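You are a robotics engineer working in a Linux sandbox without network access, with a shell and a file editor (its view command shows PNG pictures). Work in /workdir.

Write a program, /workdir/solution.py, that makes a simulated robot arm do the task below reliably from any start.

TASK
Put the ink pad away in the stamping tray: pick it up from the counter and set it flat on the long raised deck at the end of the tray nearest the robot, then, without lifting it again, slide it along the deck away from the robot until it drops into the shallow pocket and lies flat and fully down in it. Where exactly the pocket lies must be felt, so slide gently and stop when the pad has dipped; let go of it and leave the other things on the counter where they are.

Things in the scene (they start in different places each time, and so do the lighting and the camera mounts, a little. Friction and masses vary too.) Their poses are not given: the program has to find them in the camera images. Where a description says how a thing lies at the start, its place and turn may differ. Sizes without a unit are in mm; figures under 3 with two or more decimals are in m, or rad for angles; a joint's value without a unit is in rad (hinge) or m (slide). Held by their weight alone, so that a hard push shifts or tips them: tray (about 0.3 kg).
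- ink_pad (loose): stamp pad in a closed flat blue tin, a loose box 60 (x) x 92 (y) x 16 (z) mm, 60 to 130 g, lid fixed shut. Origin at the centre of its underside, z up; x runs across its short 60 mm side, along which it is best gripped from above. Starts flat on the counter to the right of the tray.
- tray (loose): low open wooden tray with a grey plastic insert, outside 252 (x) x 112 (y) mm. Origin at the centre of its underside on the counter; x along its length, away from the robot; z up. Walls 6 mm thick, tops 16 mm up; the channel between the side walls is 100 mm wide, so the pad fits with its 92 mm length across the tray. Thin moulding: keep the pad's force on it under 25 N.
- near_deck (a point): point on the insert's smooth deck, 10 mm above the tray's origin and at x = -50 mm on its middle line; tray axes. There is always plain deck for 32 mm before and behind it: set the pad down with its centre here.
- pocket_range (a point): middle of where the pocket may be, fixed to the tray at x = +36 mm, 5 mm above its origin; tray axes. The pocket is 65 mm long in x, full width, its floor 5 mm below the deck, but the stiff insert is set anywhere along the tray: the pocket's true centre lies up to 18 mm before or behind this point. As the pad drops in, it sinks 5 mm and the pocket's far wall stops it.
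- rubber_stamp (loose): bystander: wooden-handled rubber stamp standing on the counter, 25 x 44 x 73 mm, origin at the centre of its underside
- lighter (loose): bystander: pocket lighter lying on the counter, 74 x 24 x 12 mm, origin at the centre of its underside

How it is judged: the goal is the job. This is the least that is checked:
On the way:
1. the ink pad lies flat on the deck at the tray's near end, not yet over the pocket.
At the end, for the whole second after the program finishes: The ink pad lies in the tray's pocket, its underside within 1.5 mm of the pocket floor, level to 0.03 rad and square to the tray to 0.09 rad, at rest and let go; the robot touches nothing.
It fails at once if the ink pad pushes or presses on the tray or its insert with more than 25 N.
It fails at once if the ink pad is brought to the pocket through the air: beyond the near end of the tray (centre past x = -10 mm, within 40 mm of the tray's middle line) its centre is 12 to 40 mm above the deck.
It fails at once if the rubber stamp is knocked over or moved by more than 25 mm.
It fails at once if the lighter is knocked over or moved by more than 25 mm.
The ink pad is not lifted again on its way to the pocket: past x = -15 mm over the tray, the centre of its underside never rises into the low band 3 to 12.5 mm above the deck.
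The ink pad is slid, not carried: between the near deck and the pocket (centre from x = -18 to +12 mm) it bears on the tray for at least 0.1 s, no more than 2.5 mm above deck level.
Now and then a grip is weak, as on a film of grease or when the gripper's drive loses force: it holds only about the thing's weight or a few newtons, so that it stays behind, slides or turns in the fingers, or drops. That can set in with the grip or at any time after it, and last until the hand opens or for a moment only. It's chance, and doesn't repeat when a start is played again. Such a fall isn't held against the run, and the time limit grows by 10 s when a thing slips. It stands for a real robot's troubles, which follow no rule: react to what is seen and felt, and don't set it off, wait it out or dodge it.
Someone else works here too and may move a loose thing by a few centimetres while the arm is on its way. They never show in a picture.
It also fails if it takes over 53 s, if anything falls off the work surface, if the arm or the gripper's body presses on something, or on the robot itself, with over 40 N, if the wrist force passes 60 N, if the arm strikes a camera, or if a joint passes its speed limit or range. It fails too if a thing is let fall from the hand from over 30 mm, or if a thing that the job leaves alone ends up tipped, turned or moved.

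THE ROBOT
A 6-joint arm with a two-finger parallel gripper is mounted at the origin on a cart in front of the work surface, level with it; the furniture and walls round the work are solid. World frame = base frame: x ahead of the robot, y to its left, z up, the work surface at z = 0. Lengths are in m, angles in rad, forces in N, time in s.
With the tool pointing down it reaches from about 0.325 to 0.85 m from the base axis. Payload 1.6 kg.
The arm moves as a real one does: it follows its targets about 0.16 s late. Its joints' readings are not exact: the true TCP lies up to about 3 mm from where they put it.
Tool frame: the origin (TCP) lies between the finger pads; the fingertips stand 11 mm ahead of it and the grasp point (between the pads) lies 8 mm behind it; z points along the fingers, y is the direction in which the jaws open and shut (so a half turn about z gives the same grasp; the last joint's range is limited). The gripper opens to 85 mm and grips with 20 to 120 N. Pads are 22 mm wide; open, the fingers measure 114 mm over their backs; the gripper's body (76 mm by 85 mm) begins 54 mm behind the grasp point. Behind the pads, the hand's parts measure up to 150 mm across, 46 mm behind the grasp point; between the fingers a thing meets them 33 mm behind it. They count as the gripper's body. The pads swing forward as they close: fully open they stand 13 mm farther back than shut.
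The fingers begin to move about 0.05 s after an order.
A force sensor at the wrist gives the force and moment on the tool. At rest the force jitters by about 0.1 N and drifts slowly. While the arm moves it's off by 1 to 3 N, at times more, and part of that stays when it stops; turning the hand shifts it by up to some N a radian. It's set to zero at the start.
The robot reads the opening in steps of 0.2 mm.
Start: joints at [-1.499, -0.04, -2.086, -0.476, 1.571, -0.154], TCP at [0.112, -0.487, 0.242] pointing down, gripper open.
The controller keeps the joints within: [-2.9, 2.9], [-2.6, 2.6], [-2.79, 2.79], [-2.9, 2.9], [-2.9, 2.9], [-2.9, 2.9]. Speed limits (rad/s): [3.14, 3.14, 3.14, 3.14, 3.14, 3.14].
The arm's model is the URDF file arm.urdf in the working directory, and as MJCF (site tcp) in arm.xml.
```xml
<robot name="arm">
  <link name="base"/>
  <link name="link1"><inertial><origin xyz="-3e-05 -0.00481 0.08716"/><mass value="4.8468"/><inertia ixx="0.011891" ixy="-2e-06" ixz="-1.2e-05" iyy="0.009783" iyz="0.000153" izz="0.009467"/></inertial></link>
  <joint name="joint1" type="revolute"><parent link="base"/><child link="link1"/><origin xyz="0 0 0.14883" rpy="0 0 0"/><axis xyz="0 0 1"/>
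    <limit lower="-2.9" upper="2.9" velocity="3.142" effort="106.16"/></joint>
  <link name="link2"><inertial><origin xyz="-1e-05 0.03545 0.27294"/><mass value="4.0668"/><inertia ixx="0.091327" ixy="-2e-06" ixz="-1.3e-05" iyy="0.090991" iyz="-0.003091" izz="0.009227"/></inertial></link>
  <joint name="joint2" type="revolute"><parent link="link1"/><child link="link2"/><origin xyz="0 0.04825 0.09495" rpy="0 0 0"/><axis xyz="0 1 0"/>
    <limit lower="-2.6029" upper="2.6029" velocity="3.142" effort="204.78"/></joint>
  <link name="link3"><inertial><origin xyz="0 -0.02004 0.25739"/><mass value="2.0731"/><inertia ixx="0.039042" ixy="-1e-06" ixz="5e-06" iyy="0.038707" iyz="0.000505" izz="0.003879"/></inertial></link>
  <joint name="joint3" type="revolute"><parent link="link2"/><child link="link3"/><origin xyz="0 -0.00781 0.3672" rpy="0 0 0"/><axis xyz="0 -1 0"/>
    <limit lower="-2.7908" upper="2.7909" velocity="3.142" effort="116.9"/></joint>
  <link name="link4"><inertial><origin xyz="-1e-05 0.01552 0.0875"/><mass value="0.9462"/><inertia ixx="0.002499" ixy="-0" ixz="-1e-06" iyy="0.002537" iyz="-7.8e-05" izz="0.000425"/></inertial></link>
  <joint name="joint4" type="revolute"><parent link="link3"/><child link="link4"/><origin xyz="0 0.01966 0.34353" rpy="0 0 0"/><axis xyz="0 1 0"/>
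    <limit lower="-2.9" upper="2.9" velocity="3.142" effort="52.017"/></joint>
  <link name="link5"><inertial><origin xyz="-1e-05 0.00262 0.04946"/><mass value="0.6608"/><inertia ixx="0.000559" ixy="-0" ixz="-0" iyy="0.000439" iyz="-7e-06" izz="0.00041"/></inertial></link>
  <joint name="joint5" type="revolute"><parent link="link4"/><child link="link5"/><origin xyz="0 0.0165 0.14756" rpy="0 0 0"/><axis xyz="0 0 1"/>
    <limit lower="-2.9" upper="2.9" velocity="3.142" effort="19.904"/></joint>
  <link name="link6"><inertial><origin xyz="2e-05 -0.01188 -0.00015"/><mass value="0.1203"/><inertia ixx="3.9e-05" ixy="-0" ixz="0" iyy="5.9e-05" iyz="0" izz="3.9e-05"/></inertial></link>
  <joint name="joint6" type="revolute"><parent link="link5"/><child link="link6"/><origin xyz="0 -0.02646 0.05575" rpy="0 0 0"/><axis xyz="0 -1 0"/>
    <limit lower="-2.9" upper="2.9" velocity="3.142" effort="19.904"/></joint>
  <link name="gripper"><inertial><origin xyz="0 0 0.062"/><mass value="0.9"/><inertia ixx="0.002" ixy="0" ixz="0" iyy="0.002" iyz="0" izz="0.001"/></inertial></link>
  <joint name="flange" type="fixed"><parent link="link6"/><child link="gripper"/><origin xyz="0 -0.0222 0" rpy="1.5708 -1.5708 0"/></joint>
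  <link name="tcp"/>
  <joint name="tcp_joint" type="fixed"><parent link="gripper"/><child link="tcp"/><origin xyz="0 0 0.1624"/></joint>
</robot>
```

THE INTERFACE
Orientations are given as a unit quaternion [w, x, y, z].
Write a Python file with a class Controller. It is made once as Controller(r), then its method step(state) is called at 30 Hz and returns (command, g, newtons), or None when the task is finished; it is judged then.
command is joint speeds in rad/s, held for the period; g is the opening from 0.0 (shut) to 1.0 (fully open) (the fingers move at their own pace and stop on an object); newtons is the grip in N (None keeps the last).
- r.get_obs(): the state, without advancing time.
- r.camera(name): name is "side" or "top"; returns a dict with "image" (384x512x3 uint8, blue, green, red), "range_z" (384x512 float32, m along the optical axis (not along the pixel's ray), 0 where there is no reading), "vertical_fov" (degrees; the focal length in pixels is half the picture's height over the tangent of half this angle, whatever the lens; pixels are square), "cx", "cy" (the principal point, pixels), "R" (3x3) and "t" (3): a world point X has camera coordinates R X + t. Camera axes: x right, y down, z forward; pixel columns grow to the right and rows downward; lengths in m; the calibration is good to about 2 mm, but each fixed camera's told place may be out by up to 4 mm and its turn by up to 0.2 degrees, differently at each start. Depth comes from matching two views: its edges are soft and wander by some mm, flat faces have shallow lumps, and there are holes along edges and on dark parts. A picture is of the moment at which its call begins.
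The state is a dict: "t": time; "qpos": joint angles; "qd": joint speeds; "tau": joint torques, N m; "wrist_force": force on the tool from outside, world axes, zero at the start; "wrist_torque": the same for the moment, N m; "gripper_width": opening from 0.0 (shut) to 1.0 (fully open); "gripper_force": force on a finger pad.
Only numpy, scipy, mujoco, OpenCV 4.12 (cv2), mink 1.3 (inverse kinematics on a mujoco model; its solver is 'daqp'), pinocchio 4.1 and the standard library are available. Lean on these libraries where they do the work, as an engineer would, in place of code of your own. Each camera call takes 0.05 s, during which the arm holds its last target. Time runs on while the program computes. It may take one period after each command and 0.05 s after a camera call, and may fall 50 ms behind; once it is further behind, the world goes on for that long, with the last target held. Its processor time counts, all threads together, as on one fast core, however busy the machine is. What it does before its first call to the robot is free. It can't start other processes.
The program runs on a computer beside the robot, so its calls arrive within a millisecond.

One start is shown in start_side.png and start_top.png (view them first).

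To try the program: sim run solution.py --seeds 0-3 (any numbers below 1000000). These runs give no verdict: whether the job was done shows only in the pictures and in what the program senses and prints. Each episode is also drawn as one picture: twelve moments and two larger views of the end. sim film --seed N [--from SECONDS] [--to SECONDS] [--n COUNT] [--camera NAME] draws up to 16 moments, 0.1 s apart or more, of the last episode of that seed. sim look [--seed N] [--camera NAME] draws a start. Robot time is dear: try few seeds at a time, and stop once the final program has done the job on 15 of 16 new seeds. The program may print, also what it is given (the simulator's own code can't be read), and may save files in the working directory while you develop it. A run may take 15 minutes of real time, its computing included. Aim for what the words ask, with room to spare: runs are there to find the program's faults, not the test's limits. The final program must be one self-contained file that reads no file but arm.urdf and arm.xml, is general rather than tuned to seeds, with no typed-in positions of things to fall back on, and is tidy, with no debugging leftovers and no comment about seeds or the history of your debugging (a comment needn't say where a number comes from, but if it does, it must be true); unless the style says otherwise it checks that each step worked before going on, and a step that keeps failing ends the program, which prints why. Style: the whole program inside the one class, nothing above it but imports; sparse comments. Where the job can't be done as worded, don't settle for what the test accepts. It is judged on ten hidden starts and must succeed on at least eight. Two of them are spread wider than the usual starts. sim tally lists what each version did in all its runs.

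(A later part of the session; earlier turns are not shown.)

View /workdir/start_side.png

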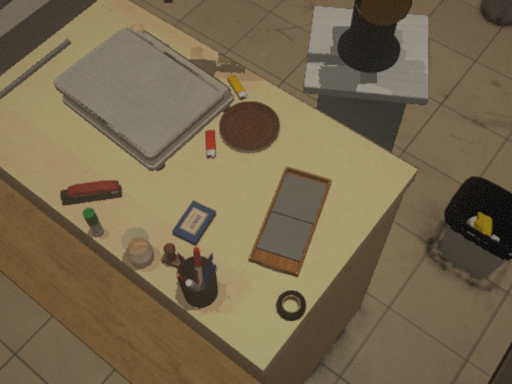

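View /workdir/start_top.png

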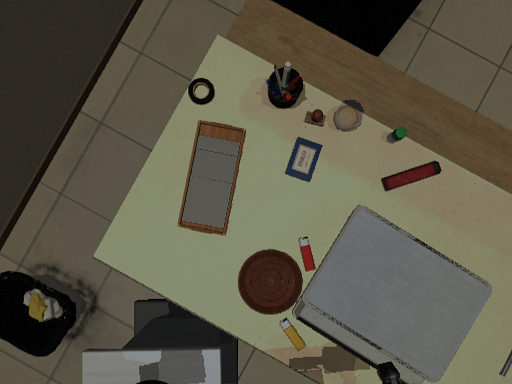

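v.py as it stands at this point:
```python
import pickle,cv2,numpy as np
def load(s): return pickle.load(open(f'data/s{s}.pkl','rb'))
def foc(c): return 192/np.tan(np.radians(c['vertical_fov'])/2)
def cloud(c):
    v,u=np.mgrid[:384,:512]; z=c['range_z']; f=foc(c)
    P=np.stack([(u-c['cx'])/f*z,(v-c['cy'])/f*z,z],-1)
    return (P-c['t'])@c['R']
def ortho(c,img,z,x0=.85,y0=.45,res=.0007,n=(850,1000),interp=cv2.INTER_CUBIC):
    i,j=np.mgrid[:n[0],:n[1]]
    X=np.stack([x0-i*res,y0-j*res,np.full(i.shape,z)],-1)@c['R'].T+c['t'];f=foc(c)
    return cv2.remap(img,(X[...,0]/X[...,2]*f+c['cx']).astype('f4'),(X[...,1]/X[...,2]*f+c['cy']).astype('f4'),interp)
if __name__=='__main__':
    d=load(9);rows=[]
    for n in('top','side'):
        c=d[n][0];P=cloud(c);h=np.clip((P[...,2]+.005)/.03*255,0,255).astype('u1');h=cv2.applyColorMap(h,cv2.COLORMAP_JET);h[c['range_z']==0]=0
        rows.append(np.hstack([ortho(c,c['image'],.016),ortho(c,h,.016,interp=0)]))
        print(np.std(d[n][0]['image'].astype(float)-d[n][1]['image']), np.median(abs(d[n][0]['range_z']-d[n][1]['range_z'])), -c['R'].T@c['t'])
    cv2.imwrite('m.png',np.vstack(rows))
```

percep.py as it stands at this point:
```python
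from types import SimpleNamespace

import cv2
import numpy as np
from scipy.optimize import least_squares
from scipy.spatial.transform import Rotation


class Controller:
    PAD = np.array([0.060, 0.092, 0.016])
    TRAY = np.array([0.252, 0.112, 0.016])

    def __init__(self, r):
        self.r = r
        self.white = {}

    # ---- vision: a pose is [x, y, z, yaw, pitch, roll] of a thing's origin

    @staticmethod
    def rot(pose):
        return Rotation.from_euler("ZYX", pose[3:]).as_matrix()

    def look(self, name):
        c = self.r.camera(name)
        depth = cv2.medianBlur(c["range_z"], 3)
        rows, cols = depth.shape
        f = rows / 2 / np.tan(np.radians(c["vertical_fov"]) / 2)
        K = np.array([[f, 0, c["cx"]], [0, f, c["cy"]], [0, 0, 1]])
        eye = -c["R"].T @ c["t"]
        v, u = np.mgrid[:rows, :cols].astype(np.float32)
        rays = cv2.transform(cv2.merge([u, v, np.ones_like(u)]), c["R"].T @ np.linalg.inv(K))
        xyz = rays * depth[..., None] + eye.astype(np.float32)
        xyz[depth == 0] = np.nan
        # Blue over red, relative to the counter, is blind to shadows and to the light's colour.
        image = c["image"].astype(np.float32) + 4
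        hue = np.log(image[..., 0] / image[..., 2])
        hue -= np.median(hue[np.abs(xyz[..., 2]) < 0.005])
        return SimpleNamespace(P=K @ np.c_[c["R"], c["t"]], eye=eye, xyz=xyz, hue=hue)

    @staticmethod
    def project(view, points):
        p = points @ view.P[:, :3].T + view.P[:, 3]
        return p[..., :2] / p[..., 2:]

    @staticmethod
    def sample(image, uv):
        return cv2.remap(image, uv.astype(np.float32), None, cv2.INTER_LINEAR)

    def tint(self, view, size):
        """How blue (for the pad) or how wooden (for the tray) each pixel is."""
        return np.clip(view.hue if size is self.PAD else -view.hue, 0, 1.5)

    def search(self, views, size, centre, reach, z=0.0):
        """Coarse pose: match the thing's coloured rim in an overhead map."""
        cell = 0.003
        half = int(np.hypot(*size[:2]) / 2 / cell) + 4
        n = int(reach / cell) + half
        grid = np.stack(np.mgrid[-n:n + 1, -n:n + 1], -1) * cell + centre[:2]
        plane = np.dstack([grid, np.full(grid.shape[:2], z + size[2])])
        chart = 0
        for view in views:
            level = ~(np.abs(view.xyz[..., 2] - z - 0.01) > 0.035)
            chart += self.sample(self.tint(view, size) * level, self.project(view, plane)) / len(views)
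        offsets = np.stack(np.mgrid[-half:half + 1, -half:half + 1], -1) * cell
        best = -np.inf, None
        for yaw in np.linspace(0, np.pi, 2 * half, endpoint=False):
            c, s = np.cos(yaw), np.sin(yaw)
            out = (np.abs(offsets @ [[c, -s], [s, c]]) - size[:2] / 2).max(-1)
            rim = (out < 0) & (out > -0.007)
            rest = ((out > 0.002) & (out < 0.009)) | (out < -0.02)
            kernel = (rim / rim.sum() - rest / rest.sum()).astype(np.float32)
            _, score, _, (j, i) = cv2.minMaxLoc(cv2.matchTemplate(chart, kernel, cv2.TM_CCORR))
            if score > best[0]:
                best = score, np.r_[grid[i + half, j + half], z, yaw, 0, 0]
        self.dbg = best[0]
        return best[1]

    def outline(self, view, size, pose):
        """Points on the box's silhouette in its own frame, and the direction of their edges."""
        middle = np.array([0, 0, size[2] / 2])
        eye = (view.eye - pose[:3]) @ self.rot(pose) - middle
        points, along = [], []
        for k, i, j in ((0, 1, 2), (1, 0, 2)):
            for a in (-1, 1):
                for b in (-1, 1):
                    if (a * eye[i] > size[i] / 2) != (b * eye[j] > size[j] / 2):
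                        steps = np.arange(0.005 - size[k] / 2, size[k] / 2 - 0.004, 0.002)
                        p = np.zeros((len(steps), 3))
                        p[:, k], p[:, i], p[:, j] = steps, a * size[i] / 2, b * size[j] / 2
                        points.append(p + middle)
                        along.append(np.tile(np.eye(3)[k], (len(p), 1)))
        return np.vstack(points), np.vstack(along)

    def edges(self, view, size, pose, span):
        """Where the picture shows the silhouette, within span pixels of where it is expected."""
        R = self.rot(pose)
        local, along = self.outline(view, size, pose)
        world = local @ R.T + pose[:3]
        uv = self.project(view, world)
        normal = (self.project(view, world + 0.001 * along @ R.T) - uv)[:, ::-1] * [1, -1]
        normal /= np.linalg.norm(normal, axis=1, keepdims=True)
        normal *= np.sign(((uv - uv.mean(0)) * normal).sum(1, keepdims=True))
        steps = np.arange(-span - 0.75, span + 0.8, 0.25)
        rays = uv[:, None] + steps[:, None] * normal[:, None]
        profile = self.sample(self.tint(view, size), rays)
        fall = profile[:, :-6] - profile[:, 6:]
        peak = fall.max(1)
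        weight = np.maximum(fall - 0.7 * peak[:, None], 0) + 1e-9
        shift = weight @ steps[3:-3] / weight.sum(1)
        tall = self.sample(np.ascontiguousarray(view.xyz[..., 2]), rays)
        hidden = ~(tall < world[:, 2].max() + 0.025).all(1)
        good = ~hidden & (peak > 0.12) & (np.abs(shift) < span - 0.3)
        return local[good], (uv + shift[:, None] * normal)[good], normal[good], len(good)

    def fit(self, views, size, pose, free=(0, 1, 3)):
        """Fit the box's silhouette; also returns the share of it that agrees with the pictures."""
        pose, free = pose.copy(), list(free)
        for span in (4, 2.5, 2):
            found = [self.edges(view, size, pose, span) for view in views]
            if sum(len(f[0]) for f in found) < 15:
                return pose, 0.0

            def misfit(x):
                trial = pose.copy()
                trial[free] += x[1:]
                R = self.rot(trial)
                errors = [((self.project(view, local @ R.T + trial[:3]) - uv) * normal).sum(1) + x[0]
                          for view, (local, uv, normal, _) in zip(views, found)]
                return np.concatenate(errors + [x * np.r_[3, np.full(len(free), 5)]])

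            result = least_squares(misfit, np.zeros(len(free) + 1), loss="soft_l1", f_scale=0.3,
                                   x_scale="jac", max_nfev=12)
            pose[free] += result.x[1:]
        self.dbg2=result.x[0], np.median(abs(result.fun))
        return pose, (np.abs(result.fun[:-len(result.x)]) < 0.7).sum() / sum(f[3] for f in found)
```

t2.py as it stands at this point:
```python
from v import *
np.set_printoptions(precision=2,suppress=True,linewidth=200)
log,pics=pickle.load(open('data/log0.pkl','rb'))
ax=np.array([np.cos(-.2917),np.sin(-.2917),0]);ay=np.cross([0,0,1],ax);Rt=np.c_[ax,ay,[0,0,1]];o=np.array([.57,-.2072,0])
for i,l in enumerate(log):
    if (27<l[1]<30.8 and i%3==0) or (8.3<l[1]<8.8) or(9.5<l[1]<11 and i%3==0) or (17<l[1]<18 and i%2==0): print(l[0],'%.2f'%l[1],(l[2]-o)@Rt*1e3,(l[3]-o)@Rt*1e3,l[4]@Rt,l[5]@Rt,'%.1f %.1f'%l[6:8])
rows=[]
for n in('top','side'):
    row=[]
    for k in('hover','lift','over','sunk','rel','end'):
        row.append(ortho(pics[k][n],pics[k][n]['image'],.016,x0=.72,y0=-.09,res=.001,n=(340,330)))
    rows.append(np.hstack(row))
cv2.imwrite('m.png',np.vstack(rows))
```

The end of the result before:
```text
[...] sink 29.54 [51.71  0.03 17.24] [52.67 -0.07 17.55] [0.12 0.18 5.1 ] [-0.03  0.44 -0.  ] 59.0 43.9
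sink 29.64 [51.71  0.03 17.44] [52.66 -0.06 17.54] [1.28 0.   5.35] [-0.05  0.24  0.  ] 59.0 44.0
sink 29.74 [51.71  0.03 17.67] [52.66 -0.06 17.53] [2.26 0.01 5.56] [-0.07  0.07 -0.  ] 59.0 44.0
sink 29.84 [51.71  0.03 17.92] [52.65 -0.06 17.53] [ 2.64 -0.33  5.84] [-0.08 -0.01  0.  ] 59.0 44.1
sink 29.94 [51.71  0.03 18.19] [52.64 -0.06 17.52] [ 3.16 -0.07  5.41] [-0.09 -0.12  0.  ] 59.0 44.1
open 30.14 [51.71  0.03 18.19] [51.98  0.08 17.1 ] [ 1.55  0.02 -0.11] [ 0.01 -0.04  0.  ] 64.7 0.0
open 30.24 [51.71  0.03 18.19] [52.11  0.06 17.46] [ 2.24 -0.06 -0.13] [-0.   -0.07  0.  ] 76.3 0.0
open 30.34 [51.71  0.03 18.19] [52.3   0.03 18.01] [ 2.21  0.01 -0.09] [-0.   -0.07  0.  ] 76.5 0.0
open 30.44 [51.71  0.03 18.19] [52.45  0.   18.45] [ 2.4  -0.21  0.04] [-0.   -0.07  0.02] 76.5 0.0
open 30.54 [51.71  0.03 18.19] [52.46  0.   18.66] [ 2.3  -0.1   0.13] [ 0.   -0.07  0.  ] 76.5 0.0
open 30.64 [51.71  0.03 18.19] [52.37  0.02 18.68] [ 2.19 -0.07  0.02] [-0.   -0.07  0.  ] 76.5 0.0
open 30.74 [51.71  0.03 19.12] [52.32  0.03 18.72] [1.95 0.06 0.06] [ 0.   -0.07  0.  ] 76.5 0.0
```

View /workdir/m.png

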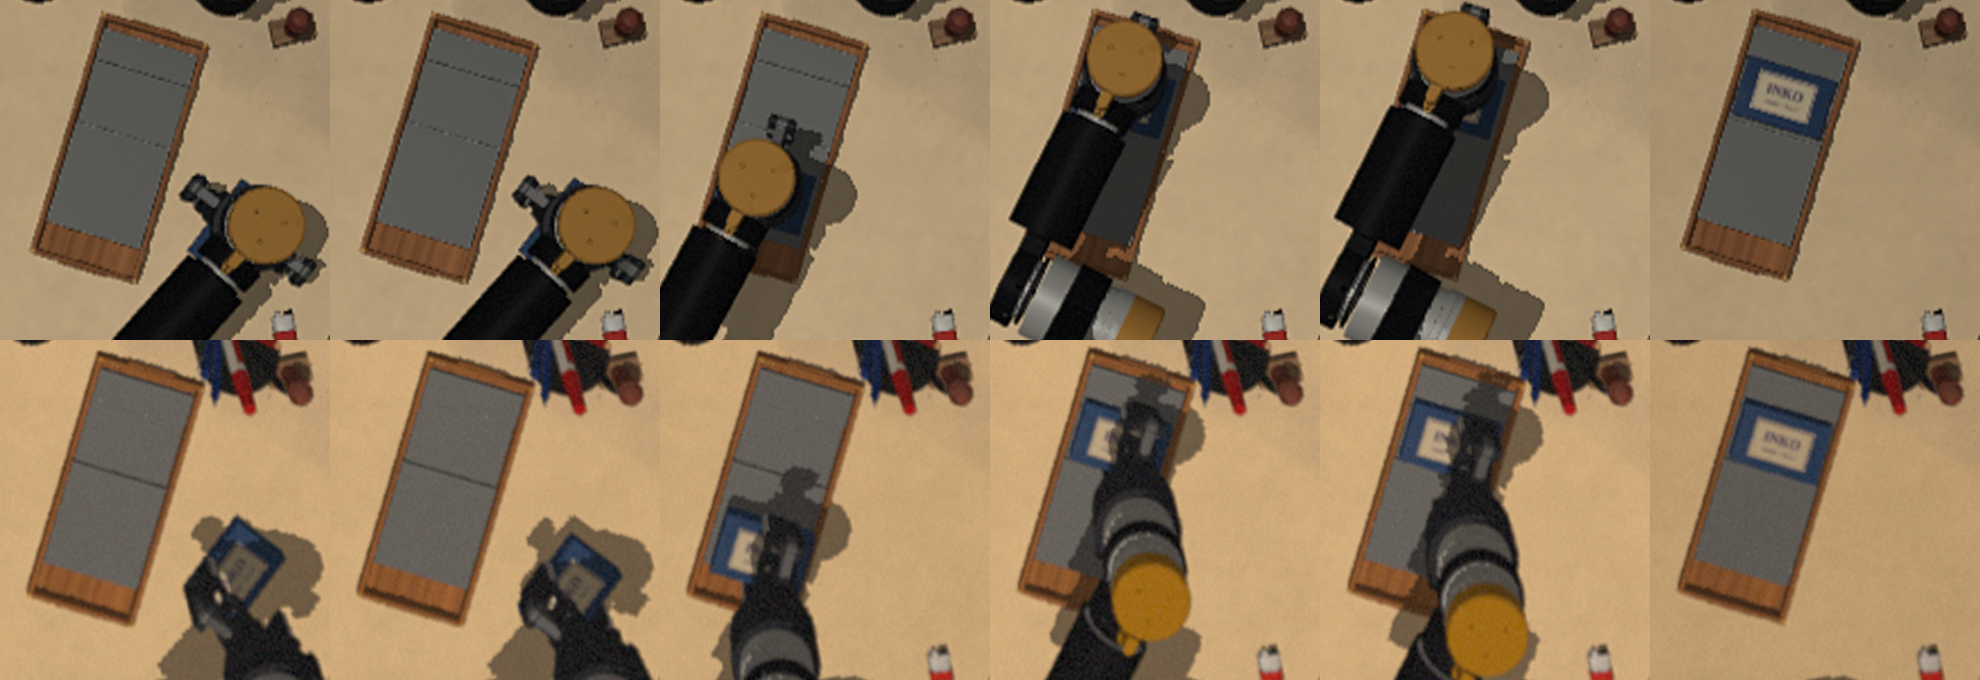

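```bash
cd /workdir; cat > solution.py <<'E'
from collections import deque
from types import SimpleNamespace

import cv2
import mink
import mujoco
import numpy as np
from scipy.optimize import least_squares
from scipy.spatial.transform import Rotation


class Controller:
    """Sets the ink pad on the tray's deck and slides it until it is felt to dip into the pocket.

    A pose is [x, y, z, yaw, pitch, roll]. The hand's pose has x along the jaws and z up, like
    the pad's. Steps are generators that yield once a period and raise RuntimeError on failure.
    """

    DT = 1 / 30
    PAD = np.array([0.060, 0.092, 0.016])
    TRAY = np.array([0.252, 0.112, 0.016])
    DECK = 0.010
    POCKET_DEPTH = 0.005
    NEAR_DECK = -0.050
    POCKET_RANGE = (0.018, 0.054)
    MAY_TIP = -0.025  # beyond this a loose pad may tip into the pocket

    STROKE, OPEN, LOOSE = 0.085, 0.076, 0.068
    GRIP_FORCE = 40.0
    TIP_HEIGHT = 0.007  # over the pad's underside: the tips clear the deck when it has dipped
    PRESS = 4.5
    CARRY, OVERHEAD = 0.048, 0.21
    # Boxes round the hand: half length, half width, underside over the TCP.
    HAND = ((0.053, 0.014, -0.006), (0.075, 0.022, 0.025), (0.045, 0.045, 0.055))
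    LOAD = ((0.030, 0.050, -0.025),)
    TOOL = np.array([[0.0, 1, 0], [1, 0, 0], [0, 0, -1]])

    def __init__(self, r):
        cv2.setNumThreads(1)
        self.r = r
        model = mujoco.MjModel.from_xml_path("arm.xml")
        self.ik, self.fk = mink.Configuration(model), mink.Configuration(model)
        self.task = mink.FrameTask("tcp", "site", 1.0, 0.5)
        self.limits = [mink.ConfigurationLimit(model)]
        self.forces = deque(maxlen=8)
        self.sense(r.get_obs())
        self.q = self.state["qpos"].copy()
        self.ik.update(self.q)
        self.home, self.target = self.hand.copy(), self.hand.copy()
        self.opening = self.OPEN
        self.camera_shift = {"top": np.zeros(3), "side": np.zeros(3)}
        self.counter = 0.0  # the counter's height as the arm measures it
        self.tare = np.zeros(3)
        self.picked_at = None
        self.plan = self.run()

    def step(self, state):
        self.sense(state)
        try:
            next(self.plan)
        except StopIteration:
            return None
        turn = mink.SO3.from_matrix(self.rot(self.target) @ self.TOOL)
        self.task.set_target(mink.SE3.from_rotation_and_translation(turn, self.target[:3]))
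        for _ in range(2):
            change = mink.solve_ik(self.ik, [self.task], 1.0, "daqp", 1e-6, limits=self.limits)
            self.ik.integrate_inplace(change, 1.0)
        speed = (self.ik.q - self.q) / self.DT
        speed /= max(1.0, np.abs(speed).max() / 2.4)
        self.q += speed * self.DT
        return speed, self.opening / self.STROKE, self.GRIP_FORCE

    def sense(self, state):
        self.state = state
        self.forces.append(np.array(state["wrist_force"]))
        self.fk.update(state["qpos"])
        tcp = self.fk.get_transform_frame_to_world("tcp", "site")
        turn = Rotation.from_matrix(tcp.rotation().as_matrix() @ self.TOOL)
        self.hand = np.r_[tcp.translation(), turn.as_euler("ZYX")]

    def say(self, text):
        print(f"{self.state['t']:5.1f} s  {text}")

    # The job

    def run(self):
        troubles, times_felt = [], 0
        while True:
            try:
                self.survey()
                if self.seated():
                    self.say("done: the pad lies in the pocket")
                    return
                if times_felt:
                    troubles.append("the pad was felt in the pocket but is not seen flat in it")
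                    self.say(troubles[-1])
                if len(troubles) < 4 and times_felt < 2:
                    yield from self.attempt()
                    times_felt += 1
                    yield from self.withdraw()
                    continue
            except RuntimeError as trouble:
                troubles.append(str(trouble))
                self.say(troubles[-1])
                yield from self.withdraw()
                if len(troubles) < 4:
                    continue
            self.say("giving up: " + "; ".join(troubles))
            return

    def attempt(self):
        yield from self.approach()
        in_channel = self.in_channel()
        if in_channel and self.in_tray(self.pad)[0] > self.MAY_TIP:
            yield from self.push()
            return
        yield from self.grip(self.grasp)
        if in_channel:
            yield from self.move(self.shifted(self.target, self.tray, y=-self.in_tray(self.pad)[1]))
        else:
            yield from self.carry()
            yield from self.set_down()
        yield from self.slide()

    def approach(self):
        """Bring the open fingers down round the pad, following it if it has been moved."""
        self.opening = self.OPEN
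        self.grasp = self.choose_grasp()
        lowest = self.OVERHEAD
        for _ in range(4):
            hover = self.shifted(self.grasp, self.grasp, z=0.022)
            yield from self.travel(hover, max(lowest, hover[2] + 0.01), self.HAND)
            yield from self.wait(0.25)
            views = self.look()
            self.tray = self.track_tray(views)
            seen = self.track(views, self.PAD, self.pad, "the pad", np.pi / 2)
            moved = np.linalg.norm(seen[:2] - self.pad[:2]) + 0.05 * abs(seen[3] - self.pad[3])
            if moved < 0.004:
                break
            self.say(f"the pad has moved by {moved * 1000:.0f} mm")
            self.pad, lowest = seen, 0.0
            self.grasp = self.choose_grasp()
        else:
            raise RuntimeError("the pad does not stay in one place")

        self.zero()
        on_counter = self.pad[2] == 0
        if (yield from self.descend(0.028 if on_counter else 0.022, 0.016, 4.0)):
            raise RuntimeError("the fingers met something on their way down")
        if on_counter:
            if not (yield from self.descend(0.014, 0.007, 2.0)):
                raise RuntimeError("the fingertips did not find the counter")
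            level = self.touched - self.tip_reach(self.OPEN)
            self.grasp[2] += level - self.counter
            self.counter = level

    def grip(self, pose):
        for _ in range(3):
            yield from self.move(pose)
            yield from self.wait(0.2)
            self.zero()
            self.opening = 0.0
            yield from self.wait(0.55)
            if not self.holding():
                raise RuntimeError("the fingers did not close on the pad")
            if self.state["gripper_force"] > self.GRIP_FORCE / 2:
                self.pad_below = self.hand[2] - pose[2] + self.grip_height()
                return
            self.say("the grip is weak: gripping again")
            yield from self.loosen(self.OPEN)
        raise RuntimeError("the grip stays weak")

    def carry(self):
        """Lift the pad, bring it in over the tray's side and line it up over the near deck."""
        self.picked_at = self.target.copy()
        high = self.counter + self.pad_below + self.CARRY
        yield from self.move(self.at_height(self.target, high))
        self.tray = self.track_tray(self.look())
        aside = self.relative(self.pad, self.grasp)[1]
        goal = self.near_deck_pose(high, aside)
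        via = self.shifted(goal, self.tray, y=self.in_tray(self.target)[1])
        via[3:] = goal[3:]
        yield from self.travel(goal, high, self.HAND + self.LOAD, via)
        for _ in range(5):
            yield from self.wait(0.25)
            views = self.look()
            self.tray = self.track_tray(views)
            held = self.shifted(self.target, self.target, y=aside)
            held[2] = self.hand[2] - self.counter - self.pad_below
            held = self.track(views, self.PAD, held, "the pad in the hand", 0.0, 0.03, (0, 1, 5))
            aside = self.relative(held, self.target)[1]
            goal = self.near_deck_pose(self.target[2], aside, self.relative(held, self.target)[0])
            off = np.linalg.norm(goal[:2] - self.target[:2]) + 0.05 * abs(goal[3] - self.target[3])
            low = held[2] < self.CARRY - 0.01
            if low and off < 0.004:
                yield from self.move(goal)
                return
            yield from self.travel(self.at_height(goal, high), high, self.HAND + self.LOAD)
            if off < 0.008:
                hanging = self.PAD[1] / 2 * abs(np.sin(held[5]))
                yield from self.move(self.at_height(goal, high - 0.021 + min(hanging, 0.009)))
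        raise RuntimeError("the pad could not be lined up with the tray")

    def set_down(self):
        yield from self.wait(0.2)
        self.zero()
        deck = self.counter + self.DECK + self.pad_below
        touched = yield from self.descend(self.target[2] - deck - 0.004, 0.011, 2.5)
        if not touched:
            touched = yield from self.descend(0.0065, 0.005, 2.0)
        self.picked_at = None
        if touched and self.touched > deck + 0.002:
            raise RuntimeError(f"the pad touched down {(self.touched - deck) * 1000:.0f} mm too high")
        self.say("the pad is on the near deck")

    def slide(self):
        """Slide the gripped pad under a light load; the load vanishes over the pocket."""
        first, last = self.POCKET_RANGE
        for _ in range(3):
            deck = self.counter + self.DECK + self.pad_below
            firm = yield from self.bear_down(deck - 0.002)
            level = self.hand[2]
            while firm:
                loads = deque([self.PRESS] * 15, maxlen=15)
                while self.load() > np.median(loads) - 2.5 and self.hand[2] > level - 0.0013:
                    x = self.in_tray(self.target)[0]
                    if x > last + 0.008:
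                        raise RuntimeError("no dip was felt along the deck")
                    self.check_hold()
                    loads.append(self.load())
                    speed = np.interp(x, [first - 0.020, first - 0.008], [0.022, 0.009])
                    self.target = self.shifted(self.target, self.tray, x=speed * self.DT)
                    self.regulate()
                    yield
                may_dip = self.in_tray(self.hand)[0] > first - 0.010
                firm = yield from self.bear_down(level - may_dip * self.POCKET_DEPTH - 0.0013)
                sunk = level - self.hand[2]
                if firm and abs(sunk - self.POCKET_DEPTH) < 0.0013:
                    self.say(f"the pad dipped {sunk * 1000:.1f} mm at "
                             f"x = {self.in_tray(self.hand)[0] * 1000:.0f} mm")
                    return
                firm = firm and sunk < 0.0013
            self.say("the pad slips in the fingers")
            if self.in_tray(self.target)[0] > self.MAY_TIP:
                break
            yield from self.loosen(self.LOOSE)
            yield from self.grip(self.at_height(self.target, self.counter + self.DECK + self.grip_height()))
        yield from self.push()

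    def push(self):
        """Push a pad that lies loose in the channel until the pocket's far wall stops it."""
        yield from self.loosen(self.LOOSE)
        height = self.counter + self.DECK + 0.004 + self.tip_reach(self.LOOSE)
        yield from self.move(self.at_height(self.target, height))
        yield from self.wait(0.3)
        first, last = self.POCKET_RANGE
        across = self.rot(self.tray)[:, 1]
        lever = 0.17
        # The wrist's moment shows so small a push more clearly than its force does.
        rest = self.state["wrist_torque"] @ across
        pushes = deque([0.0] * 3, maxlen=3)
        while (x := self.in_tray(self.target)[0] - (self.LOOSE - self.PAD[0]) / 2) < last + 0.008:
            pushes.append((self.state["wrist_torque"] @ across - rest) / lever)
            if x > first - 0.006 and min(pushes) > 0.8:
                self.say(f"the far wall stopped the pad at x = {x * 1000:.0f} mm")
                yield from self.move(self.shifted(self.target, self.tray, x=-0.003))
                return
            if max(pushes) > 8:
                raise RuntimeError("the pad is stuck in the channel")
            speed = np.interp(x, [first - 0.020, first - 0.008], [0.02, 0.008])
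            self.target = self.shifted(self.target, self.tray, x=speed * self.DT)
            yield
        raise RuntimeError("the pocket's far wall was not felt")

    def withdraw(self):
        """Let go, after putting back a pad that is still aloft, and clear the cameras' view."""
        source, self.picked_at = self.picked_at, None
        if source is not None and self.holding():
            high = source[2] + self.CARRY
            via = self.shifted(self.target, self.tray, y=self.relative(source, self.target)[1])
            yield from self.travel(self.at_height(source, source[2] + 0.02), high, self.HAND + self.LOAD, via)
            yield from self.wait(0.3)
            self.zero()
            yield from self.descend(0.02, 0.011, 2.5)
        if source is None or self.holding():
            yield from self.loosen(self.OPEN)
        if np.linalg.norm(self.target - self.home) > 0.01:
            yield from self.move(self.at_height(self.target, self.OVERHEAD))
            self.opening = self.OPEN
            yield from self.move(self.home)
        yield from self.wait(0.1)

    # Motion and touch

    def wait(self, seconds):
        for _ in range(round(seconds / self.DT)):
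            yield

    @staticmethod
    def curve(start, via, goal, share):
        via = (start + goal) / 2 if via is None else via
        return (1 - share) ** 2 * start + 2 * share * (1 - share) * via + share ** 2 * goal

    def move(self, goal, via=None):
        start = self.target.copy()
        corner = start if via is None else via
        legs = np.abs(corner - start) + np.abs(goal - corner)
        length, angle = np.linalg.norm(legs[:3]), np.linalg.norm(legs[3:])
        if length + 0.05 * angle < 0.0002:
            return
        pace = 2.3 if self.picked_at is None else 3.2
        seconds = max(0.2, pace * np.sqrt(length), 0.4 * pace * angle, 0.3 * pace * np.sqrt(angle))
        for u in np.linspace(0, 1, round(seconds / self.DT) + 1)[1:]:
            self.target = self.curve(start, via, goal, u ** 3 * (10 - 15 * u + 6 * u * u))
            yield
            if self.picked_at is not None:
                self.check_hold()

    def travel(self, goal, lowest, boxes, via=None):
        """Go to a pose at the lowest height at which the way is clear."""
        way = [self.curve(self.target, via, goal, s) for s in np.linspace(0, 1, 12)]
        needed = min(0.012, self.clearance(way[0], boxes), self.clearance(way[-1], boxes)) - 0.002
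        z = lowest
        while z < self.OVERHEAD and any(self.clearance(self.at_height(p, z), boxes) < needed for p in way):
            z += 0.03
        yield from self.move(self.at_height(self.target, max(z, self.target[2])))
        yield from self.move(self.at_height(goal, z), None if via is None else self.at_height(via, z))
        yield from self.move(goal)

    def descend(self, distance, speed, force):
        """Advance along the fingers until they bear a load; tells whether they did."""
        for _ in range(round(distance / speed / self.DT)):
            self.target = self.shifted(self.target, self.target, z=-speed * self.DT)
            yield
            if self.picked_at is not None:
                self.check_hold()
            if self.load() > force and self.load(-2) > force / 4:
                self.touched = self.hand[2]
                self.target[2] = self.touched - 0.0006
                return True
        return False

    def bear_down(self, lowest):
        """Press until the load is carried at a steady height; fails if the hand sinks too far."""
        heights = deque(maxlen=8)
        for _ in range(round(4 / self.DT)):
            self.check_hold()
            if self.hand[2] < lowest:
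                return False
            heights.append(self.hand[2] if self.load() > self.PRESS - 1.3 else np.nan)
            if len(heights) == heights.maxlen and np.ptp(heights) < 0.0002:
                return True
            self.regulate()
            if self.load() < 1.0:
                self.target[2] -= 0.002 * self.DT
            yield
        return False

    def regulate(self):
        self.target[2] += 0.0006 * np.clip(self.load() - self.PRESS, -6, 12) * self.DT

    def loosen(self, opening):
        self.opening = opening
        yield from self.wait(0.35)

    def zero(self):
        self.tare = np.median(self.forces, axis=0)

    def load(self, sample=-1):
        return (self.forces[sample] - self.tare)[2]

    def holding(self):
        return self.opening == 0 and abs(self.state["gripper_width"] * self.STROKE - self.PAD[0]) < 0.005

    def check_hold(self):
        if not self.holding():
            raise RuntimeError("the pad slipped out of the fingers")

    def tip_reach(self, opening):
        """How far the fingertips stand ahead of the TCP; they swing back in an arc as they open."""
        return 0.011 - 0.013 * (opening / self.STROKE) ** 2.6

    def grip_height(self):
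        return self.TIP_HEIGHT + self.tip_reach(self.PAD[0])

    # Geometry

    @staticmethod
    def rot(pose):
        return Rotation.from_euler("ZYX", pose[3:]).as_matrix()

    @staticmethod
    def at_height(pose, z):
        return np.r_[pose[:2], z, pose[3:]]

    def shifted(self, pose, frame, x=0.0, y=0.0, z=0.0):
        return np.r_[pose[:3] + self.rot(frame) @ [x, y, z], pose[3:]]

    def relative(self, pose, frame):
        return (pose[..., :3] - frame[:3]) @ self.rot(frame)

    def in_tray(self, pose):
        return self.relative(pose, self.tray)

    def skew(self):
        return (self.pad[3] - self.tray[3] + np.pi / 2) % np.pi - np.pi / 2

    def in_channel(self):
        x, y, z = self.in_tray(self.pad)
        return abs(x) < 0.09 and abs(y) < 0.006 and abs(self.skew()) < 0.15 \
            and z < self.DECK + 0.0025 and abs(self.pad[5]) < 0.045

    def seated(self):
        x, _, z = self.in_tray(self.pad)
        first, last = self.POCKET_RANGE
        return self.in_channel() and first - 0.006 < x < last + 0.006 \
            and z < self.DECK - self.POCKET_DEPTH + 0.0018 and abs(self.pad[4]) < 0.05

    def wrist_turn(self, pose, yaw):
        """The same pose or its half turn: the one nearest yaw that the last joint can reach."""
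        swing = np.arctan2(pose[1], pose[0]) - np.arctan2(self.target[1], self.target[0])
        middle = self.target[3] + self.q[5] + swing
        turns = [k for k in range(-4, 5) if abs(pose[3] + k * np.pi - middle) < 2.6]
        k = min(turns, key=lambda k: abs(pose[3] + k * np.pi - yaw))
        return np.r_[pose[:3], pose[3] + k * np.pi, pose[4:] * (-1) ** k]

    def near_deck_pose(self, z, aside, ahead=0.0):
        pose = self.wrist_turn(self.shifted(self.tray, self.tray, x=self.NEAR_DECK), self.target[3])
        return self.at_height(self.shifted(pose, pose, x=-ahead, y=-aside), z)

    def choose_grasp(self):
        """Across the pad's middle, or as little off it as its neighbours allow."""
        pose = self.pad.copy()
        if self.in_channel():
            pose[2:] = self.DECK, self.tray[3], 0, 0
        pose = self.wrist_turn(pose, self.wrist_turn(self.tray, self.target[3])[3])

        def merit(aside):
            room = self.clearance(self.shifted(pose, pose, y=aside), self.HAND)
            return min(room, 0.008) - 0.15 * abs(aside)

        aside = 0.0 if self.pad[2] else max(np.linspace(-0.024, 0.024, 9), key=merit)
        grasp = self.shifted(pose, pose, y=aside, z=self.grip_height())
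        grasp[2] += self.counter
        return grasp

    def clearance(self, pose, boxes):
        """Sideways room between the hand and whatever stands high enough to meet it."""
        rim = np.mgrid[-1:1:52j, -1:1:24j, 1:2].reshape(3, -1).T * self.TRAY * [0.5, 0.5, 1]
        points = self.relative(np.vstack([self.obstacles, rim @ self.rot(self.tray).T + self.tray[:3]]), pose)
        gaps = np.ones(len(points))
        for length, width, underside in boxes:
            gap = np.maximum(np.abs(points[:, 0]) - length, np.abs(points[:, 1]) - width)
            gaps = np.where(points[:, 2] > underside, np.minimum(gaps, gap), gaps)
        return np.partition(gaps, 2)[2]

    # Vision

    def survey(self):
        """Find the tray, the pad and the obstacles while the arm is out of the way."""
        views = self.look()
        centre = np.array([0.5, -0.15, 0, 0, 0, 0])
        tray = self.search(views, self.TRAY, centre, 0.42, np.pi / 2)
        fits = [self.fit([view], self.TRAY, tray) for view in views]
        if min(agreement for _, agreement in fits) < 0.35:
            raise RuntimeError("the tray is not to be seen")
        self.tray = np.mean([pose for pose, _ in fits], axis=0)
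        for name, (pose, _) in zip(self.camera_shift, fits):
            self.camera_shift[name] += self.tray[:3] - pose[:3]
        if self.rot(self.tray)[:, 0] @ self.tray[:3] < 0:
            self.tray[3] += np.pi

        views = self.look()
        pad, _ = self.fit(views, self.PAD, self.search(views, self.PAD, centre, 0.42, np.pi / 2))
        self.pad, agreement = self.fit(views, self.PAD, pad, range(6))
        if agreement < 0.35:
            raise RuntimeError("the pad is not to be seen")
        on_tray = (np.abs(self.in_tray(self.pad)[:2]) < self.TRAY[:2] / 2).all()
        if not on_tray and self.pad[2] < 0.006 and np.hypot(*self.pad[4:]) < 0.09:
            self.pad = pad

        points = np.vstack([view.xyz[::2, ::2].reshape(-1, 3) for view in views])
        keep = (points[:, 2] > 0.009) & (points[:, 2] < self.OVERHEAD)
        keep &= np.linalg.norm(points - (self.pad[:3] + self.tray[:3]) / 2, axis=1) < 0.36
        for pose, size in ((self.pad, self.PAD), (self.tray, self.TRAY)):
            keep &= (np.abs(self.relative(points, pose)) > size * [0.5, 0.5, 1] + 0.009).any(1)
        self.obstacles = points[keep]

    def track_tray(self, views):
        tray = self.track(views, self.TRAY, self.tray, "the tray", 0.5)
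        moved = np.linalg.norm(tray[:2] - self.tray[:2])
        if moved > 0.004:
            self.say(f"the tray has moved by {moved * 1000:.0f} mm")
        return tray

    def track(self, views, size, pose, name, turn, reach=0.08, free=(0, 1, 3)):
        """Find a partly hidden thing again, where it was or nearby."""
        stayed = self.fit(views, size, pose, free)
        moved = self.fit(views, size, self.search(views, size, pose, reach, turn), free)
        pose, agreement = moved if moved[1] > 1.1 * stayed[1] else stayed
        if agreement < 0.1:
            raise RuntimeError(f"{name} is not to be seen")
        return pose

    def look(self):
        pictures = [(self.r.camera(name), shift) for name, shift in self.camera_shift.items()]
        return [self.view(*picture) for picture in pictures]

    @staticmethod
    def view(picture, shift):
        R, t = picture["R"], picture["t"] - picture["R"] @ shift
        depth = cv2.medianBlur(picture["range_z"], 3)
        rows, cols = depth.shape
        f = rows / 2 / np.tan(np.radians(picture["vertical_fov"]) / 2)
        K = np.array([[f, 0, picture["cx"]], [0, f, picture["cy"]], [0, 0, 1]])
        eye = -R.T @ t
        v, u = np.mgrid[:rows, :cols].astype(np.float32)
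        rays = cv2.transform(cv2.merge([u, v, np.ones_like(u)]), R.T @ np.linalg.inv(K))
        xyz = rays * depth[..., None] + eye.astype(np.float32)
        xyz[depth == 0] = np.nan
        counter = np.abs(xyz[..., 2]) < 0.008
        xyz[..., 2] -= np.median(xyz[counter, 2])
        # Blue over red, relative to the counter, is blind to shadows and to the light's colour.
        image = picture["image"].astype(np.float32) + 4
        hue = np.log(image[..., 0] / image[..., 2])
        hue -= np.median(hue[counter])
        return SimpleNamespace(P=K @ np.c_[R, t], eye=eye, xyz=xyz, height=xyz[..., 2].copy(),
                               blue=np.clip(hue, 0, 1.5), wood=np.clip(-hue, 0, 1.5))

    @staticmethod
    def project(view, points):
        p = points @ view.P[:, :3].T + view.P[:, 3]
        return p[..., :2] / p[..., 2:]

    @staticmethod
    def sample(image, uv):
        return cv2.remap(image, uv.astype(np.float32), None, cv2.INTER_LINEAR)

    def tint(self, view, size):
        return view.blue if size is self.PAD else view.wood

    def search(self, views, size, near, reach, turn):
        """Coarse pose: match the thing's coloured rim in an overhead map."""
        cell = 0.003
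        half = int(np.hypot(*size[:2]) / 2 / cell) + 4
        n = int(reach / cell) + half
        grid = np.stack(np.mgrid[-n:n + 1, -n:n + 1], -1) * cell + near[:2]
        plane = np.dstack([grid, np.full(grid.shape[:2], near[2] + size[2])])
        chart = 0
        for view in views:
            level = np.abs(view.height - near[2] - size[2]) < 0.03
            chart += self.sample(self.tint(view, size) * level, self.project(view, plane))
        offsets = np.stack(np.mgrid[-half:half + 1, -half:half + 1], -1) * cell
        best, pose = -np.inf, None
        for yaw in near[3] + np.linspace(-turn, turn, int(turn * half) + 1):
            c, s = np.cos(yaw), np.sin(yaw)
            out = np.abs(offsets @ [[c, -s], [s, c]]) - size[:2] / 2
            out = np.maximum(out[..., 0], out[..., 1])
            rim = (out < 0) & (out > -0.007)
            rest = ((out > 0.002) & (out < 0.009)) | (out < -0.02)
            kernel = (rim / rim.sum() - rest / rest.sum()).astype(np.float32)
            _, score, _, (j, i) = cv2.minMaxLoc(cv2.matchTemplate(chart, kernel, cv2.TM_CCORR))
            if score > best:
                best, pose = score, np.r_[grid[i + half, j + half], near[2], yaw, near[4:]]
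        return pose

    def outline(self, view, size, pose):
        """Points on a box's silhouette, in its own frame, and the directions of their edges."""
        middle = np.array([0, 0, size[2] / 2])
        eye = self.relative(view.eye, pose) - middle
        points, along = [], []
        for k, j in ((0, 1), (1, 0)):
            steps = np.arange(0.005 - size[k] / 2, size[k] / 2 - 0.004, 0.002)
            for side, level in ((-1, -1), (-1, 1), (1, -1), (1, 1)):
                if (side * eye[j] > size[j] / 2) != (level * eye[2] > size[2] / 2):
                    edge = np.zeros((len(steps), 3))
                    edge[:, k], edge[:, j], edge[:, 2] = steps, side * size[j] / 2, level * size[2] / 2
                    points.append(edge + middle)
                    along.append(np.tile(np.eye(3)[k], (len(steps), 1)))
        return np.vstack(points), np.vstack(along)

    def edges(self, view, size, pose, span):
        """Where the picture shows the silhouette, within span pixels of where it is expected."""
        R = self.rot(pose)
        local, along = self.outline(view, size, pose)
        world = local @ R.T + pose[:3]
        uv = self.project(view, world)
        normal = (self.project(view, world + 0.001 * along @ R.T) - uv)[:, ::-1] * [1, -1]
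        normal /= np.linalg.norm(normal, axis=1, keepdims=True)
        normal *= np.sign(((uv - uv.mean(0)) * normal).sum(1, keepdims=True))
        steps = np.arange(-span - 0.75, span + 0.8, 0.25)
        rays = uv[:, None] + steps[:, None] * normal[:, None]
        profile = self.sample(self.tint(view, size), rays)
        fall = profile[:, :-6] - profile[:, 6:]
        peak = fall.max(1)
        weight = np.maximum(fall - 0.7 * peak[:, None], 0) + 1e-9
        shift = weight @ steps[3:-3] / weight.sum(1)
        hidden = (self.sample(view.height, rays) > world[:, 2].max() + 0.02).any(1)
        good = ~hidden & (peak > 0.12) & (np.abs(shift) < span - 0.3)
        return local[good], (uv + shift[:, None] * normal)[good], normal[good], len(good)

    def fit(self, views, size, pose, free=(0, 1, 3)):
        """Fit a box's silhouette; also returns the share of it that agrees with the pictures."""
        pose, free = pose.copy(), list(free)
        for span in (4, 2.5, 2):
            found = [self.edges(view, size, pose, span) for view in views]
            if sum(len(edge[0]) for edge in found) < 15:
                return pose, 0.0

            def misfit(x):
                trial = pose.copy()
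                trial[free] += x[len(views):]
                R = self.rot(trial)
                errors = [((self.project(view, local @ R.T + trial[:3]) - uv) * normal).sum(1) + blur
                          for view, (local, uv, normal, _), blur in zip(views, found, x)]
                return np.concatenate(errors + [2 * x])

            x = np.zeros(len(views) + len(free))
            result = least_squares(misfit, x, loss="soft_l1", f_scale=0.3, x_scale="jac", max_nfev=12)
            pose[free] += result.x[len(views):]
        return pose, (np.abs(result.fun[:-len(x)]) < 0.7).sum() / sum(edge[3] for edge in found)
E
cat > t3.py <<'E'
from v import *
from solution import Controller as C
import time
np.set_printoptions(precision=1,suppress=True,linewidth=200)
st=load(0)['st']
class R:
    def camera(s,n): return s.d[n]
    def get_obs(s): return st
of=C.fit
def fit(s,v,size,p,free=(0,1,3)):
    o=of(s,v,size,p,free);s.fl.append(o);return o
C.fit=fit
for s in range(12):
    r=R();r.d={n:load(s)[n][0] for n in('top','side')}
    c=C(r);c.fl=[];t=time.process_time();c.survey();t=time.process_time()-t
    g=c.choose_grasp()
    print(s,'%.2f'%t,c.fl[-1][0]*1e3,'%.2f'%c.fl[-1][1],c.relative(g,c.pad)*1e3,'%.2f'%g[3],'clr %.0f'%(1e3*c.clearance(c.at_height(g,0),c.HAND)),len(c.obstacles),c.obstacles[:,2].max())
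log,pics=pickle.load(open('data/log0.pkl','rb'))
r=R();r.d=pics['start'];c=C(r);c.fl=[];c.survey();print(c.tray*1e3,c.pad*1e3)
for k,z in(('hover',0),('lift',.03),('over',.03),('sunk',.005),('rel',.005)):
    r.d=pics[k];vs=c.look();c.fl=[];t=time.process_time()
    tr=c.track_tray(vs)
    p=c.pad.copy() if k in('hover','lift') else c.shifted(c.tray,c.tray,x=-.05 if k=='over' else .052)
    p[2]=z
    q=c.track(vs,c.PAD,p,'p',*((np.pi/2,) if k=='hover' else (0,.03,(0,1,5))))
    print(k,(tr-c.tray)*1e3,c.relative(q,p)*1e3,(q-p)[3:]*1e3,['%.2f'%f[1] for f in c.fl],time.process_time()-t)
r.d=pics['end'];c.survey();print(c.in_tray(c.pad)*1e3,c.skew(),c.pad*1e3,c.seated(),c.fl[-1][1])
E
OMP_NUM_THREADS=1 python3 t3.py
```

```text
0 0.42 [ 485.6 -326.9    0.   935.   -14.6  -39.2] 1.00 [ 0.   0.  12.7] -2.21 clr 25 6385 0.12849617
1 0.38 [ 494.3 -360.     2.  -144.3   36.7  -13.3] 1.00 [ 0.   0.  12.7] -3.29 clr 29 6633 0.12651843
2 0.37 [  573.9  -294.1    -0.2 -1415.8    14.6   118.3] 1.00 [ 0.   0.  12.7] -4.56 clr 11 4232 0.12125027
3 0.37 [ 502.  -319.8    2.3 1577.6  -22.4  -48.2] 1.00 [ 0.   0.  12.7] -1.57 clr 49 5522 0.12708533
4 0.39 [ 542.3 -362.2   -1.   220.6   49.8   19.6] 1.00 [ 0.   0.  12.7] -2.92 clr 9 5514 0.12166095
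5 0.37 [ 491.  -288.6    2.1  206.7  -51.2    4. ] 1.00 [ 0.   0.  12.7] -2.93 clr 39 5100 0.12548137
6 0.36 [ 527.5 -392.7    4.5 -886.5   13.8   59.2] 1.00 [ 0.   0.  12.7] -4.03 clr 45 6870 0.13227963
7 0.34 [ 492.7 -372.2    1.7  417.3  -42.2   -4.9] 1.00 [ 0.   0.  12.7] -2.73 clr 14 7269 0.12563276
8 0.38 [ 519.3 -352.8    3.7 -527.    32.7   23.9] 1.00 [ 0.   0.  12.7] -3.67 clr 19 6428 0.12116063
9 0.46 [ 645.5 -238.     0.6 -171.9   55.5   27. ] 1.00 [ 0.   0.  12.7] -3.31 clr 12 3557 0.12230945
10 0.43 [  536.3  -405.4    -1.2 -1458.9    15.1    17.6] 1.00 [ 0.   0.  12.7] -4.60 clr 29 6274 0.1274718
11 0.41 [ 536.3 -338.2    0.3 -410.9   35.7   16.9] 1.00 [ 0.   0.  12.7] -3.55 clr 30 6340 0.12430537
[ 570.1 -207.2    0.  -292.2    0.     0. ] [ 485.3 -326.8    0.   926.9    0.     0. ]
hover [0.  0.  0.  0.4 0.  0. ] [0.4 0.9 0. ] [-3.5  0.   0. ] ['0.98', '0.98', '0.35', '0.35'] 0.16619714800000018
lift [ 0.1 -0.   0.   0.6  0.   0. ] [1.6 0.7 0. ] [  0.    0.  -85.5] ['0.99', '0.99', '0.36', '0.36'] 0.1651764619999998
over [ 0.1  0.   0.  -0.3  0.   0. ] [1.4 1.  0. ] [ 0.   0.  24.2] ['0.79', '0.79', '0.41', '0.42'] 0.15211191099999954
sunk [ 3.2 -1.   0.  -1.5  0.   0. ] [0.5 0.6 0. ] [ 0.   0.  36.4] ['0.66', '0.66', '0.44', '0.44'] 0.1457035339999999
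rel [ 3.2 -0.9  0.  -2.2  0.   0. ] [0.2 1.2 0. ] [ 0.   0.  32.5] ['0.62', '0.62', '0.42', '0.42'] 0.15197039400000012
[49.8  1.   7.2] 0.004142151383187187 [ 621.3 -221.7    7.2 -289.9  -75.1    8.2] False 1.0
```

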